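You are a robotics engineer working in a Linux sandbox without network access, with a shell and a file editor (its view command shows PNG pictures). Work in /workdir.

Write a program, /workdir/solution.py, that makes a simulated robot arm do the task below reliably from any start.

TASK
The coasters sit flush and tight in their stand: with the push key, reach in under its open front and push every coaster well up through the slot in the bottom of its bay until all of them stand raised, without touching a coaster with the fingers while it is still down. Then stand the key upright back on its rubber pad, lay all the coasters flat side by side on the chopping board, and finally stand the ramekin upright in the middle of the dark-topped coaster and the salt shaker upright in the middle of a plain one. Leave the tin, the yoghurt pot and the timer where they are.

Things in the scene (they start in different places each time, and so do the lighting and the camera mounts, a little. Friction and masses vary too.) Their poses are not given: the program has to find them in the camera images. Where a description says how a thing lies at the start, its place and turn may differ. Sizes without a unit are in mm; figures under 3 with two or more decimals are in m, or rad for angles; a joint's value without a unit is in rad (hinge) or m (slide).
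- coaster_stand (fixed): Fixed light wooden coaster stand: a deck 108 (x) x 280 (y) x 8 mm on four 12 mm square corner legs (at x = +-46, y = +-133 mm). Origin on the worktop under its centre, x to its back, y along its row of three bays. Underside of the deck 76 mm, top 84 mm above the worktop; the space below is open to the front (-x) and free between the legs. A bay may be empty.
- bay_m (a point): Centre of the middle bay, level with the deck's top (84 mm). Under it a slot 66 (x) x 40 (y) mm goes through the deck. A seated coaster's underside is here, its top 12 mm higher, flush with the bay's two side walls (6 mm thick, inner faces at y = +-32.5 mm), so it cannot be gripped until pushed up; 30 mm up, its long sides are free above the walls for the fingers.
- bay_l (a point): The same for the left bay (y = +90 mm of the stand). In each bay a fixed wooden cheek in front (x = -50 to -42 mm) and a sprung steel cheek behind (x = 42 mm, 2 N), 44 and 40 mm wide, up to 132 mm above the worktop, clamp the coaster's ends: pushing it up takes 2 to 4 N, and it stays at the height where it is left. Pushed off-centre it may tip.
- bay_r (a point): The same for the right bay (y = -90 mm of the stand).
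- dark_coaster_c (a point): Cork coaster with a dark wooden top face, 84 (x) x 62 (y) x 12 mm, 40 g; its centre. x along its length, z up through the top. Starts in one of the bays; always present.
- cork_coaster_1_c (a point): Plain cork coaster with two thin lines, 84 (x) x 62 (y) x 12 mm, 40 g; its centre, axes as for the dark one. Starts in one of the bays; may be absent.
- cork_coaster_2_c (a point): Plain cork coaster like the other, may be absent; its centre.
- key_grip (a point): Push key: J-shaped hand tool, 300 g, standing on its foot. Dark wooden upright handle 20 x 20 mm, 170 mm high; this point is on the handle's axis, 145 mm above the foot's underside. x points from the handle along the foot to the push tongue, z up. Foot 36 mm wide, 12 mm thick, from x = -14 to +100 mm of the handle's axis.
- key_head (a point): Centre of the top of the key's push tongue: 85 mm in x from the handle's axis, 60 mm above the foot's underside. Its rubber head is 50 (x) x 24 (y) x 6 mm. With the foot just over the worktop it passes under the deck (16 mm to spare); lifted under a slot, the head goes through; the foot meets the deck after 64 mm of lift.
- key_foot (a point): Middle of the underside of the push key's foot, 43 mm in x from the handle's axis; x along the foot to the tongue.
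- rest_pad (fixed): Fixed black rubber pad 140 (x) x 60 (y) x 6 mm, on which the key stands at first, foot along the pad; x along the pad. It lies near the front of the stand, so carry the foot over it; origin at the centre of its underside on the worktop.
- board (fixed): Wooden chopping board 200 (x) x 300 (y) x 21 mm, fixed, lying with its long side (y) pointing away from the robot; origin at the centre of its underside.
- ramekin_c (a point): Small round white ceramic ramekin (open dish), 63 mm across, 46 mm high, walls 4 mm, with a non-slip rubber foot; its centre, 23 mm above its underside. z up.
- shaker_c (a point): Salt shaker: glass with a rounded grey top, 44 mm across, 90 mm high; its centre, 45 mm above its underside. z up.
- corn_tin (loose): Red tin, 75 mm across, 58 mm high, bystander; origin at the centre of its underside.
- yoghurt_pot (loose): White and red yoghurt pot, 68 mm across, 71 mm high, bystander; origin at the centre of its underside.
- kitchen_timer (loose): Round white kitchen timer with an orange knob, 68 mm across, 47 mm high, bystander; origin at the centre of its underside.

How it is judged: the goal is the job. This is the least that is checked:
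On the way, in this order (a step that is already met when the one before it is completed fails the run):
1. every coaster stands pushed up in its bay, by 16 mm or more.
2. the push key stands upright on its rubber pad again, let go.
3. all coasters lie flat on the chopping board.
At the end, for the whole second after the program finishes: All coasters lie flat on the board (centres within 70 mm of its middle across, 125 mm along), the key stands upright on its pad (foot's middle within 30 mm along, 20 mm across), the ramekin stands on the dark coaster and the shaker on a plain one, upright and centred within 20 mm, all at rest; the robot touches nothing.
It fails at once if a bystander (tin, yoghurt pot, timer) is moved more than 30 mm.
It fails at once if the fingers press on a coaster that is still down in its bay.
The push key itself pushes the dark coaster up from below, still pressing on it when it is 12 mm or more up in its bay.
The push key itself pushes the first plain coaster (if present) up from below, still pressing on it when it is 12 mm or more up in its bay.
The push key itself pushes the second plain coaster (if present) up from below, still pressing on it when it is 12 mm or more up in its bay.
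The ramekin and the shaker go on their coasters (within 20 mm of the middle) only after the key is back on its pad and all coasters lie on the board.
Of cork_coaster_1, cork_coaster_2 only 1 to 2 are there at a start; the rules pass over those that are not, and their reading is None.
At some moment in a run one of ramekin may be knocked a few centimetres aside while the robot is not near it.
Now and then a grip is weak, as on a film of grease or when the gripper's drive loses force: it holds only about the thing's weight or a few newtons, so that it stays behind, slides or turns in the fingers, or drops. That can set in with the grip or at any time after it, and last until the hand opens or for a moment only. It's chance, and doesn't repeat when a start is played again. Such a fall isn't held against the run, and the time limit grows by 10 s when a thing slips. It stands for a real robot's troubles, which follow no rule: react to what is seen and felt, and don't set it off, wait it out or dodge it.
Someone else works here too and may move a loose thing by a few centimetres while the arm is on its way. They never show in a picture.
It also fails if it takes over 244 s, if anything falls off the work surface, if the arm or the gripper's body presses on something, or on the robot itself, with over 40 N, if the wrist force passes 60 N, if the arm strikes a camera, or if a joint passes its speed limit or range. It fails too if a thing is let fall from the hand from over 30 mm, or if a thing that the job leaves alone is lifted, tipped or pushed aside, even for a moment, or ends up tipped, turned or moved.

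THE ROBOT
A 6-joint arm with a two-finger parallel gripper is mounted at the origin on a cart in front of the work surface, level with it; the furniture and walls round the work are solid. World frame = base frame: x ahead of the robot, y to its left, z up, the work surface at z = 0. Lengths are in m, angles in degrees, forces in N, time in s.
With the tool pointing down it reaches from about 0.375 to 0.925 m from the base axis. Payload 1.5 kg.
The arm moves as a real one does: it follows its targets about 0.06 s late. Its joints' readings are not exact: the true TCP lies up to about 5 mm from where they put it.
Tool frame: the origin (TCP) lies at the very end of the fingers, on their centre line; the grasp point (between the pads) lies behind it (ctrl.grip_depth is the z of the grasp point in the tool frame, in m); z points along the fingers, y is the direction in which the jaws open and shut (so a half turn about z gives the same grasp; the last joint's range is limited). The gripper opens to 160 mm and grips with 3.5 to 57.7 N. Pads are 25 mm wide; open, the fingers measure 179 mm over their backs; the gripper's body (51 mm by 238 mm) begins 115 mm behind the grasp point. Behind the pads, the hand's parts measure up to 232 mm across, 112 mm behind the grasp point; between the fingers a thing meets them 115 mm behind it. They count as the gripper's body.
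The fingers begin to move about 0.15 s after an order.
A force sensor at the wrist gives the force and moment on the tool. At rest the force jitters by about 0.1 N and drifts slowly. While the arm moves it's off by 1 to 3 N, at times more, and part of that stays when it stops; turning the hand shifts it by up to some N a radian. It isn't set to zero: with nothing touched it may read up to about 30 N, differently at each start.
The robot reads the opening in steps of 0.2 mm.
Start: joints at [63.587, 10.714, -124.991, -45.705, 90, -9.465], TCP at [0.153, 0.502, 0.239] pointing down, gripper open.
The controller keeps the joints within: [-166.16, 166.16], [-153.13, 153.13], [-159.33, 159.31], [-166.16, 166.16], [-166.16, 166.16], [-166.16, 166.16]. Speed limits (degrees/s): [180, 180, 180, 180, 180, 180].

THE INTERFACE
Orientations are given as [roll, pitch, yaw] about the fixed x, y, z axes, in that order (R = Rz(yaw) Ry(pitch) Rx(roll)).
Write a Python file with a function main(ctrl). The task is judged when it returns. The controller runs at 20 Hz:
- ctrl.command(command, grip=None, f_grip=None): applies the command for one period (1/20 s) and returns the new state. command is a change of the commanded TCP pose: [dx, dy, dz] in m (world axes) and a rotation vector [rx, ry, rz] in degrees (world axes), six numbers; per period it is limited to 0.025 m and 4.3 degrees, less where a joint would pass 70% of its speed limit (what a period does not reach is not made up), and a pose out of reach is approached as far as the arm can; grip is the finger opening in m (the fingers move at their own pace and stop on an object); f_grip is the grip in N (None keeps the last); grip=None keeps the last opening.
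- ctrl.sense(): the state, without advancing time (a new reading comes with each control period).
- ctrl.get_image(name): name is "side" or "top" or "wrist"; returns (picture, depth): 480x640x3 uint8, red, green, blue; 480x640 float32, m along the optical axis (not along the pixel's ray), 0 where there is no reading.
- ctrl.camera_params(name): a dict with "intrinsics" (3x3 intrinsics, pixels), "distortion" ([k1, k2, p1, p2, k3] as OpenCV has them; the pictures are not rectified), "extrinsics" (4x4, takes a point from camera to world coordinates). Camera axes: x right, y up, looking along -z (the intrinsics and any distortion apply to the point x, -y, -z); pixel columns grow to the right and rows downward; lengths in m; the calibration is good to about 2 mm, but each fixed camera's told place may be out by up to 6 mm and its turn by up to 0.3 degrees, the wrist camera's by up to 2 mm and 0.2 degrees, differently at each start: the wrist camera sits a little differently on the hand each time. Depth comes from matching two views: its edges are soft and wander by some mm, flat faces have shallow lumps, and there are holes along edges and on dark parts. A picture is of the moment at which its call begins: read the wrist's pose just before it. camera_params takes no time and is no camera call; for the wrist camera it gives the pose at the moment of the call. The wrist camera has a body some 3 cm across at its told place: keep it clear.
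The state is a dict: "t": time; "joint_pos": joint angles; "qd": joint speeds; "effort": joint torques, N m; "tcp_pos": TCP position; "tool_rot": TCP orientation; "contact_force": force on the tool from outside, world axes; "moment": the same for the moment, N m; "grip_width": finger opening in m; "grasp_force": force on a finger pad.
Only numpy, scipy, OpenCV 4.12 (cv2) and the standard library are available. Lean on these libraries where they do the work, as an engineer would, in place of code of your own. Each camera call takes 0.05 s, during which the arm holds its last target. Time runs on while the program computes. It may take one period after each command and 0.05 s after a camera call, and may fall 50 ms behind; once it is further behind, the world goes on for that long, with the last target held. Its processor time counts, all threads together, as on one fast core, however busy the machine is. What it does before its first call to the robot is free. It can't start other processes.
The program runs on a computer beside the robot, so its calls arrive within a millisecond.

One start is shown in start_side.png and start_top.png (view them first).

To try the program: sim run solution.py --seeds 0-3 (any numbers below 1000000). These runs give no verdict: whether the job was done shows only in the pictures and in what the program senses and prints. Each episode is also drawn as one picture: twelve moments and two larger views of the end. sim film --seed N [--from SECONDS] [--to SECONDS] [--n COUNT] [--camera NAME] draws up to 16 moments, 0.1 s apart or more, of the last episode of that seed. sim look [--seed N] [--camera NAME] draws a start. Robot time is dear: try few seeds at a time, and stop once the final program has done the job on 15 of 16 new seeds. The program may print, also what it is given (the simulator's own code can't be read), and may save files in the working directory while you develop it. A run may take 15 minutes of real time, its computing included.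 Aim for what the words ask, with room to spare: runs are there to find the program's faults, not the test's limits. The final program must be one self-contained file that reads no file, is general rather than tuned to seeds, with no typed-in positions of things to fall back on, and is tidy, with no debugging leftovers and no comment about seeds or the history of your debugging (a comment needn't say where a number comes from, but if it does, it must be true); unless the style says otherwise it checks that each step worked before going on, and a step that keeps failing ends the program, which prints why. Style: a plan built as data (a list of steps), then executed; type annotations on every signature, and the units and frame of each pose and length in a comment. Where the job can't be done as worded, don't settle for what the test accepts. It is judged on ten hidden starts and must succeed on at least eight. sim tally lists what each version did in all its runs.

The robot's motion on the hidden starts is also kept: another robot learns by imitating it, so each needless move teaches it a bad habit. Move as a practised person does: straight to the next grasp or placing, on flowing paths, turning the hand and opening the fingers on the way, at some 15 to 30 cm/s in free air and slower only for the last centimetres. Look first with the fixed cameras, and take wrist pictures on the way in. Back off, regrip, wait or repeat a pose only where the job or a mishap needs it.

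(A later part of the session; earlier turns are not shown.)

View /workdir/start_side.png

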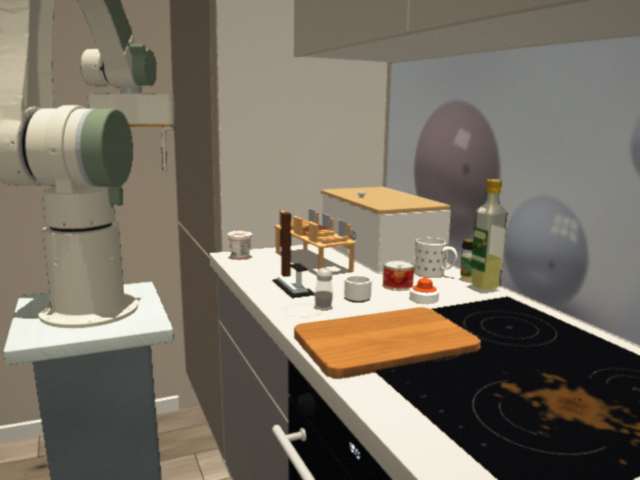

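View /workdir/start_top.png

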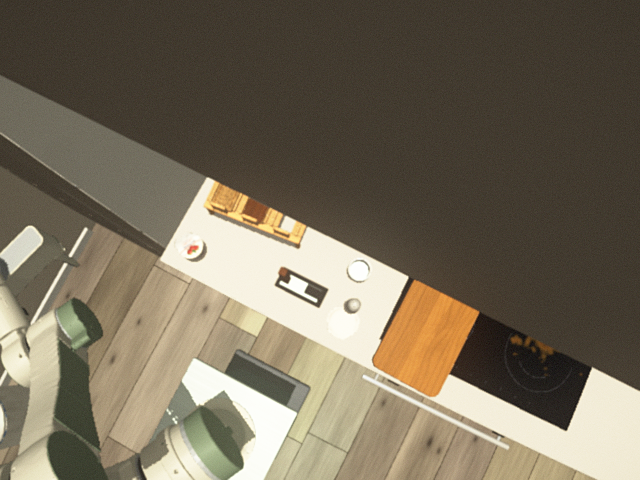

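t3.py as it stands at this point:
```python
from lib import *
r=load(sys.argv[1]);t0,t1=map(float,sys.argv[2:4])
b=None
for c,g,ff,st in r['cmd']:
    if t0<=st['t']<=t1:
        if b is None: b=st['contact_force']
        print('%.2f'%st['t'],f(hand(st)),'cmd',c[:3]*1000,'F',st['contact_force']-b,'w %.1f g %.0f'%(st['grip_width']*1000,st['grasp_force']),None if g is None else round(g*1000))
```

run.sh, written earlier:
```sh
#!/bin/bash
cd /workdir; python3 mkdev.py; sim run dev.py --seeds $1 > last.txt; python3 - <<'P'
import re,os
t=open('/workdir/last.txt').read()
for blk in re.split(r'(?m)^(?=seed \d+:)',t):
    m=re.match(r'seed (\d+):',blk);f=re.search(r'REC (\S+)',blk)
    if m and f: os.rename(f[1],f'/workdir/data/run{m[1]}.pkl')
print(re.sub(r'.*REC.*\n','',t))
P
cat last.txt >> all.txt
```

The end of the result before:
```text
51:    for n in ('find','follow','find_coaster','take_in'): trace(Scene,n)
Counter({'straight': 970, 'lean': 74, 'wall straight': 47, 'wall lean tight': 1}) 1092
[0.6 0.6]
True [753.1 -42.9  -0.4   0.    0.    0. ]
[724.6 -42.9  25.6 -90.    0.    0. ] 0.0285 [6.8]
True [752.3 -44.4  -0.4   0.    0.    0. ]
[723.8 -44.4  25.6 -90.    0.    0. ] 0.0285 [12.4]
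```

```bash
cd /workdir && ./run.sh 4002 | tail -22; python3 rep.py 4002 40 60
```

```text
seed 4002: ran (52.33 s, 0.97 s of it while the program computed)
  peaks (forces smoothed over 0.04 s; joint_speed as a share of its limit): {'wrist_N': 7.84, 'joint_speed': 0.45}; upsets: ['ramekin was moved 17 mm at 3.5 s', 'ramekin knocked at 8.8 s']
  printed:
       0.0 s  survey the stand on the way to the key
       2.7 s  push up the plain coaster from bay 3
       7.5 s  push up the plain coaster from bay 2
       9.8 s  push up the dark coaster
      12.0 s  stand the key on its pad
      15.4 s  lay the dark coaster on the board
      20.6 s  lay the plain coaster from bay 2 on the board
      27.3 s  lay the plain coaster from bay 3 on the board
      34.8 s  stand the shaker on the plain coaster from bay 2
      40.6 s  stand the ramekin on the dark coaster
      49.8 s  inspect the result
      50.4 s  done
seed 4002 drawn, picture: /workdir/pics/film_179_4002.png
1 run

 40.62 find    pic28  shaker                   [ 608.3 -353.4   31.8    0.     0.     0. ] d [ 0.5 -1.1 -0.2 -0.  -0.  -0. ] True 38ms
 42.72 find    pic29  ramekin                  [751.3 -45.4  -0.5   0.    0.    0. ] d [ 1.3  2.6 -0.5  0.   0.   0. ] True 19ms
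 45.52 find    pic30  ramekin                  [753.5 -43.8  -0.9   0.    0.    0. ] d [ 2.2  1.5 -0.4  0.   0.   0. ] True 16ms
 47.02 follow  pic31  ramekin                  [751.  -43.6  11.8   0.1   0.2   0. ] d [ 0.  -0.   0.2 -0.   0.  -0. ] True 40ms
 47.02 slip    pic31  None                     None d None 0.2 40ms
 48.77 follow  pic32  ramekin                  [ 508.9 -354.7   80.9   -0.1   -0.1   -0.2] d [-0.   0.   0.3 -0.   0.   0. ] True 21ms
 48.77 slip    pic32  None                     None d None 0.3 22ms
 48.77 find_coaster pic32  dark coaster             [ 506.4 -365.6   21.     4.2    0.     0. ] d [ 0.8 -3.  -0.3 -1.1  0.  -0.3] True 7ms
 49.77 find    pic33  ramekin                  [ 505.4 -364.7   32.9    0.     0.     0. ] d [-1.2  0.3 -0.1 -0.   0.  -0. ] True 40ms
 50.47 find    pic34  shaker                   [ 606.9 -353.1   32.5    0.     0.     0. ] d [-1.4  0.3  0.6  0.   0.   0. ] True 55ms
 50.52 find    pic34  ramekin                  [ 505.9 -364.5   32.6    0.     0.     0. ] d [ 0.4  0.3 -0.2  0.   0.   0. ] True 33ms
```

View /workdir/m2.png

```bash
cd /workdir && python3 t3.py 4002 42.5 50.5 | awk 'NR%3==0'; sed -n 1,200p mkdev.py
```

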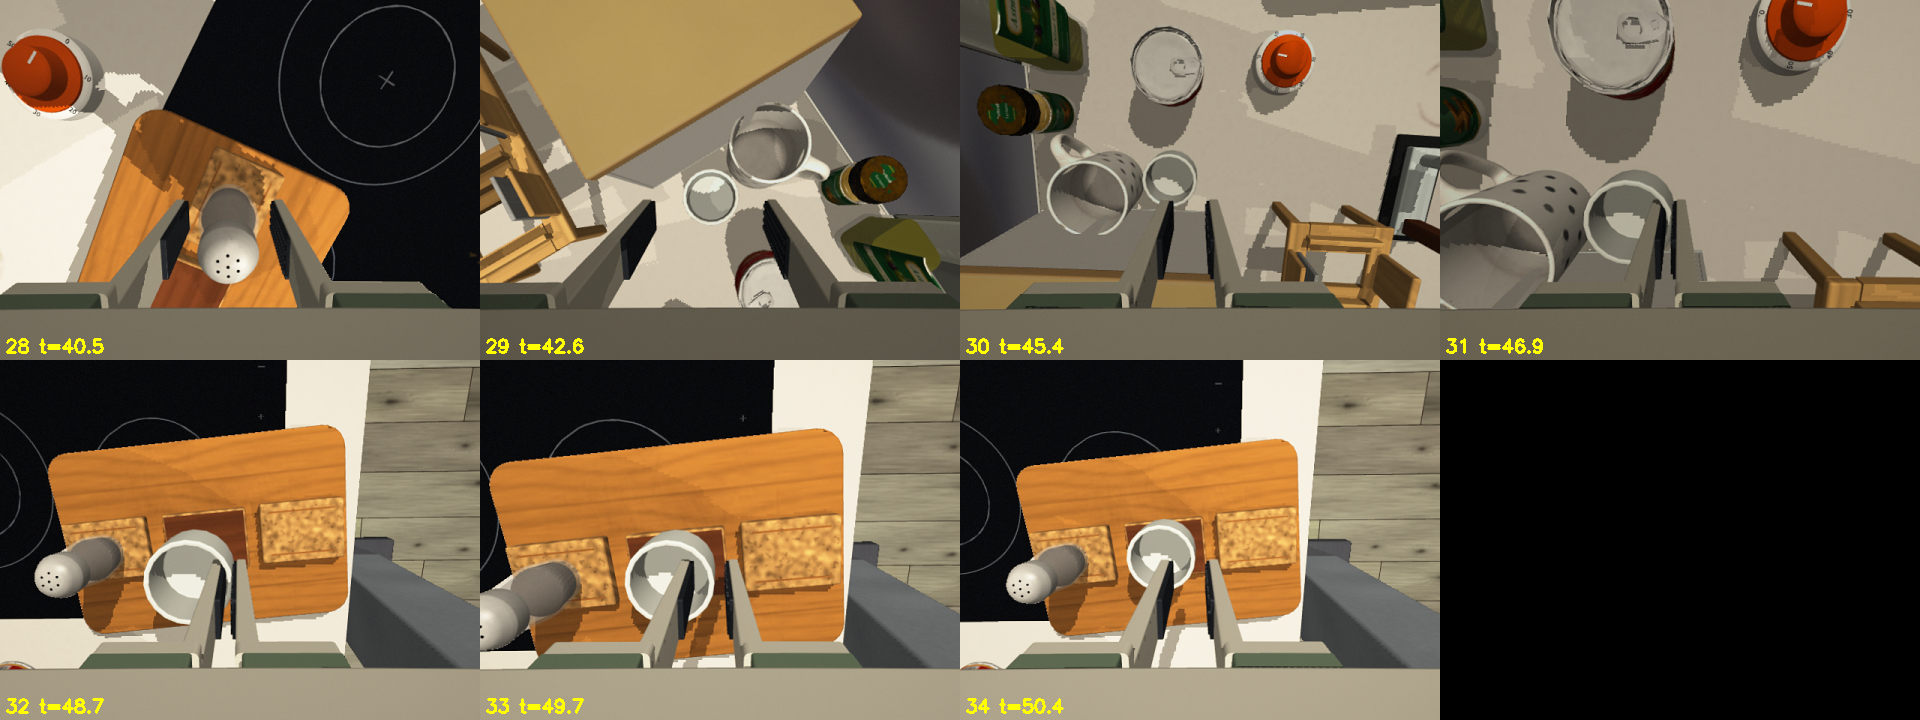

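```text
42.62 [744.6 -60.5 140.5  58.8 -19.2  -0.1] cmd [ 2.2  4.6 -3.3] F [ 0.5  3.  -1.8] w 80.9 g 0 81
42.82 [750.3 -51.7 130.1  59.8 -19.9  -0.3] cmd [ 0.6  1.3 -4.8] F [0.4 1.7 0.2] w 80.9 g 0 24
42.97 [748.3 -48.  113.2  59.8 -19.9   0.4] cmd [0.  0.  0.8] F [-0.1  0.8 -4.6] w 68.4 g 0 24
43.12 [748.3 -47.8 121.9  59.7 -19.9   0.3] cmd [-0.  -0.   7.4] F [ 0.4  2.7 -3.5] w 39.0 g 0 24
43.27 [750.6 -48.7 152.3  58.7 -19.9  -0.2] cmd [-0.2 -0.2  9.5] F [ 0.6  1.6 -3.8] w 24.6 g 0 24
43.42 [751.4 -50.5 183.5  54.1 -19.4  -0.5] cmd [-0.6 -0.5  7.8] F [ 0.7  1.2 -1.8] w 23.9 g 0 24
43.57 [749.1 -51.9 203.8  44.8 -18.3  -0.4] cmd [-0.7 -0.6  3.6] F [-1.2  0.  -2.1] w 23.9 g 0 24
43.72 [746.2 -52.9 210.9  33.8 -16.8  -0.2] cmd [-0.7 -0.5  1.2] F [-2.2 -0.4 -0.3] w 23.9 g 0 24
43.87 [743.6 -53.8 212.3  22.6 -15.3  -0.1] cmd [-0.7 -0.4  0.2] F [ 0.1 -1.  -1. ] w 23.9 g 0 24
44.02 [741.6 -54.5 212.3  11.5 -13.9   0. ] cmd [-0.7 -0.2 -0.3] F [-0.5  1.2 -1.4] w 23.9 g 0 24
44.17 [738.8 -54.7 210.1   0.3 -12.3   0.1] cmd [-0.7 -0.1 -0.7] F [-0.7  0.2 -3. ] w 23.9 g 0 24
44.32 [737.1 -54.7 208.8 -10.8 -10.9   0.2] cmd [-0.7  0.  -1. ] F [ 0.7  0.9 -1.8] w 23.9 g 0 24
44.47 [735.3 -54.3 206.1 -22.   -9.4   0.3] cmd [-0.7  0.2 -1.2] F [-1.6  0.8 -1.6] w 23.9 g 0 24
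44.62 [733.3 -53.6 202.2 -33.2  -7.8   0.4] cmd [-0.7  0.3 -1.4] F [-3.3  2.2 -2. ] w 23.9 g 0 24
44.77 [731.5 -52.6 197.7 -44.3  -6.3   0.4] cmd [-0.6  0.4 -1.7] F [-1.3  0.7 -2.4] w 23.9 g 0 24
44.92 [729.7 -51.4 192.4 -55.5  -4.8   0.4] cmd [-0.6  0.6 -2.1] F [-1.3  1.7 -2.1] w 23.9 g 0 24
45.07 [728.1 -48.2 185.7 -66.5  -3.2   0.5] cmd [-0.6  0.7 -2.9] F [-0.6  0.4 -1.7] w 23.9 g 0 24
45.22 [726.8 -46.2 176.  -77.4  -1.7   0.5] cmd [-0.5  0.7 -4.8] F [-3.7 -0.5 -0.4] w 23.9 g 0 24
45.37 [726.1 -44.8 160.5 -85.8  -0.5   0.5] cmd [-0.3  0.4 -6.4] F [-1.2  0.7 -1.4] w 23.9 g 0 24
45.57 [724.2 -44.  139.  -89.4  -0.    0.3] cmd [-0.   0.1 -6.9] F [-3.3  2.2 -0.3] w 23.9 g 0 24
45.72 [724.8 -44.5 116.7 -89.9  -0.    0.3] cmd [ 0.3  0.2 -7.8] F [-2.4  1.1 -1.9] w 23.9 g 0 24
45.87 [725.4 -44.4  91.7 -90.    0.    0.2] cmd [ 0.3  0.2 -8.1] F [-1.8 -0.8 -0.9] w 23.9 g 0 24
46.02 [725.9 -44.3  66.9 -90.1   0.    0.2] cmd [ 0.1  0.1 -8.1] F [-1.4  2.4 -3.7] w 23.9 g 0 24
46.17 [725.  -44.2  42.7 -90.1   0.1   0. ] cmd [ 0.   0.  -6.1] F [-2.3 -0.3 -3. ] w 23.9 g 0 24
46.32 [724.  -43.8  26.5 -90.    0.1  -0.2] cmd [ 0.   0.  -1.9] F [-1.4  0.  -3.8] w 23.9 g 0 0
46.47 [725.5 -43.8  25.  -90.    0.    0.1] cmd [0. 0. 0.] F [-2.   0.3 -1.9] w 11.4 g 0 0
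46.62 [725.8 -43.6  25.3 -90.   -0.    0.1] cmd [0.  0.  0.2] F [-2.3  0.6 -1.7] w 5.5 g 23 0
46.77 [725.  -43.5  26.4 -90.    0.   -0. ] cmd [-0.1 -0.   2.7] F [-1.9  0.9 -4.8] w 5.5 g 23 0
46.92 [722.6 -43.3  37.9 -89.9   0.1  -0.1] cmd [-2.6 -1.6  6.9] F [-2.   1.2 -4.6] w 5.5 g 23 0
47.12 [710.5 -50.4  60.5 -89.8   0.1  -0.1] cmd [-8.3 -5.5  6.6] F [-1.5  1.2 -5.3] w 5.5 g 23 0
47.27 [684.4 -70.9  81.5 -89.8  -0.1   0.4] cmd [-11.   -8.1   3.5] F [-2.9  2.1 -4.4] w 5.5 g 23 0
47.42 [650.1 -96.6  89.9 -89.9  -0.    0.2] cmd [-10.6  -9.1   2.4] F [-2.8  1.9 -3.8] w 5.5 g 23 0
47.57 [ 618.8 -124.9   96.5  -89.9   -0.1    0.2] cmd [-9.9 -9.9  2. ] F [-0.8 -0.1 -3.2] w 5.5 g 23 0
47.72 [ 589.9 -155.7  102.4  -89.9   -0.1    0.2] cmd [ -9.1 -10.7   1.7] F [-1.   2.2 -4.2] w 5.5 g 23 0
47.87 [ 563.5 -188.8  107.6  -89.9   -0.1    0.2] cmd [ -8.2 -11.5   1.5] F [-3.1  0.4 -3.3] w 5.5 g 23 0
48.02 [ 539.9 -223.9  112.   -89.9   -0.1    0.2] cmd [ -7.2 -12.1   1.3] F [-3.7  2.2 -3.1] w 5.5 g 23 0
48.17 [ 519.6 -261.   116.   -90.    -0.2    0.3] cmd [ -6.  -12.1   0.8] F [-3.6  0.9 -3.1] w 5.5 g 23 0
48.32 [ 501.7 -296.1  117.3  -90.    -0.2    0.2] cmd [ -4.5 -10.6   0.1] F [-3.1 -0.1 -4.7] w 5.5 g 23 0
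48.47 [ 490.3 -327.   118.1  -90.    -0.3    0.4] cmd [-3.  -8.4 -1.2] F [-2.2  0.1 -1.9] w 5.5 g 23 0
48.62 [ 482.2 -349.3  111.3  -90.1   -0.2    0.3] cmd [-1.6 -5.1 -3.6] F [-2.  -1.1 -2.1] w 5.5 g 23 0
48.82 [ 478.4 -358.1   95.3  -89.9    0.1    0.1] cmd [-0.4 -1.5 -5.4] F [-1.8  2.3 -3.2] w 5.5 g 23 0
48.97 [ 477.5 -361.8   78.2  -89.9    0.1    0.1] cmd [ 0.1 -0.4 -5. ] F [-1.4  0.7 -5.1] w 5.5 g 23 0
49.12 [ 476.9 -362.3   63.5  -89.9    0.2   -0.1] cmd [ 0.1 -0.5 -2.6] F [-1.3  1.6 -3.9] w 5.5 g 23 0
49.27 [ 477.8 -364.4   59.2  -90.     0.1    0.1] cmd [ 0.  -0.1 -0.5] F [-1.7  0.7 -3.8] w 5.5 g 23 0
49.42 [ 478.4 -365.2   59.6  -90.    -0.     0.2] cmd [0. 0. 0.] F [-1.8  0.3 -3.5] w 5.5 g 23 24
49.57 [ 478.7 -365.6   60.   -90.    -0.1    0.2] cmd [0. 0. 0.] F [-1.8  0.2 -1.7] w 17.8 g 0 24
49.77 [ 478.6 -365.7   60.2  -90.    -0.1    0.2] cmd [0. 0. 1.] F [-1.9  0.2 -2. ] w 23.9 g 0 24
49.92 [ 477.5 -364.7   64.5  -90.     0.1    0. ] cmd [0.  0.  5.1] F [-2.6 -0.2 -3.6] w 23.9 g 0 24
50.07 [ 477.3 -364.5   83.7  -90.     0.1    0. ] cmd [0.  0.  7.8] F [-3.1  0.  -3.1] w 23.9 g 0 24
50.22 [ 478.5 -365.6  108.3  -90.    -0.2    0.3] cmd [0.  0.  5.1] F [-1.9  0.3 -1. ] w 23.9 g 0 24
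50.37 [ 478.9 -366.   120.   -90.    -0.2    0.4] cmd [0. 0. 1.] F [-1.6  0.6 -1.4] w 23.9 g 0 24
"""dev.py = solution.py + a recorder (states, pictures, traces)."""
import sys
s=open('/workdir/solution.py').read()
s+='''

_main=main
def main(ctrl):
    import pickle,time,traceback,sys
    rec={'cmd':[],'pics':[],'ev':[]}
    import os
    plan=[];J={}
    for i,p in enumerate(FAULTS):
        try: os.close(os.open(f'/workdir/data/lock{i}',os.O_CREAT|os.O_EXCL)); plan=[list(x) for x in p]; break
        except FileExistsError: pass
    _ji=Job.__init__
    def ji(self,c): _ji(self,c); J['job']=self
    Job.__init__=ji
    def inject(g):
        job=J.get('job')
        if ctrl.sense()['t']>UNTIL: raise RuntimeError('until')
        if J.get('left',0)>0:
            J['left']-=1
            if g==0: return J['w']
        if job is not None and plan and plan[0][0]=='unlay' and job.scene.ramekin in job.origins and job.held is None:
            plan.pop(0);d=[c for c in job.scene.coasters if c.dark][0];d.pose=d.pose+pose_at(0,0,0.006);print('INJECT unlay')
        if job is None or job.held is None or not plan: return g
        name,cond,n=plan[0]
        P=compose(job.arm.pose,invert(job.grip.hand))
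        if name in job.held.name and eval(cond,dict(x=P[0],y=P[1],z=P[2],yaw=P[3],job=job,np=np)):
            plan.pop(0);J['left']=n;J['w']=job.arm.width+0.002;print('INJECT %.1f'%job.arm.state['t'],name,cond,np.round(P,3))
        return g
    class W:
        grip_depth=ctrl.grip_depth
        def sense(s): return ctrl.sense()
        def camera_params(s,n):
            s.p=ctrl.camera_params(n); return s.p
        def get_image(s,n):
            st=ctrl.sense(); r=ctrl.get_image(n); rec['pics'].append((n,st,s.p,r[0],r[1])); return r
        def command(s,c,g=None,f=None):
            g=inject(g); st=ctrl.command(c,g,f); rec['cmd'].append((np.array(c),g,f,st)); return st
    def trace(cls,name):
        f=getattr(cls,name)
        def g(self,*a,**k):
            th=a[0] if a and isinstance(a[0],Thing) else None
            b=None if th is None or th.pose is None else th.pose.copy()
            t0=time.process_time(); r=f(self,*a,**k)
            rec['ev'].append((ctrl.sense()['t'],name,len(rec['pics'])-1,th and th.name,b,None if th is None or th.pose is None else th.pose.copy(),r if isinstance(r,(bool,float,np.floating)) else None,time.process_time()-t0))
            if cls is Scene: rec['scene']=self
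            return r
        setattr(cls,name,g)
    for n in ('find','follow','find_coaster','take_in'): trace(Scene,n)
    trace(Job,'slip'); trace(Space,'__init__'); trace(Space,'arch'); trace(KeyRouter,'route')
    try: _main(W())
    except Exception: traceback.print_exc(file=sys.stdout)
    sc=rec.pop('scene',None)
    if sc: rec['final']={t.name:t.pose for t in [sc.stand,sc.board,sc.key,sc.pad,sc.ramekin,sc.shaker,*sc.coasters]};rec['heights']=sc.heights;rec['wall']=sc.wall;rec['floor']=sc.floor
    rec['pics']=[(n,st,p,cv2.imencode('.png',a)[1],cv2.imencode('.png',np.clip(np.round(d*1e4),0,65535).astype(np.uint16))[1]) for n,st,p,a,d in rec['pics'][:70]]
    fn=f'/workdir/data/r_{time.time():.3f}.pkl'; pickle.dump(rec,open(fn,'wb')); print('REC',fn)
'''
import glob,os
for f in glob.glob('/workdir/data/lock*'): os.remove(f)
s+='UNTIL='+(os.environ.get('UNTIL') or '999')+'\n'
s+='FAULTS='+(os.environ.get('FAULTS') or '[]')+'\n'
open('/workdir/dev.py','w').write(s)
```

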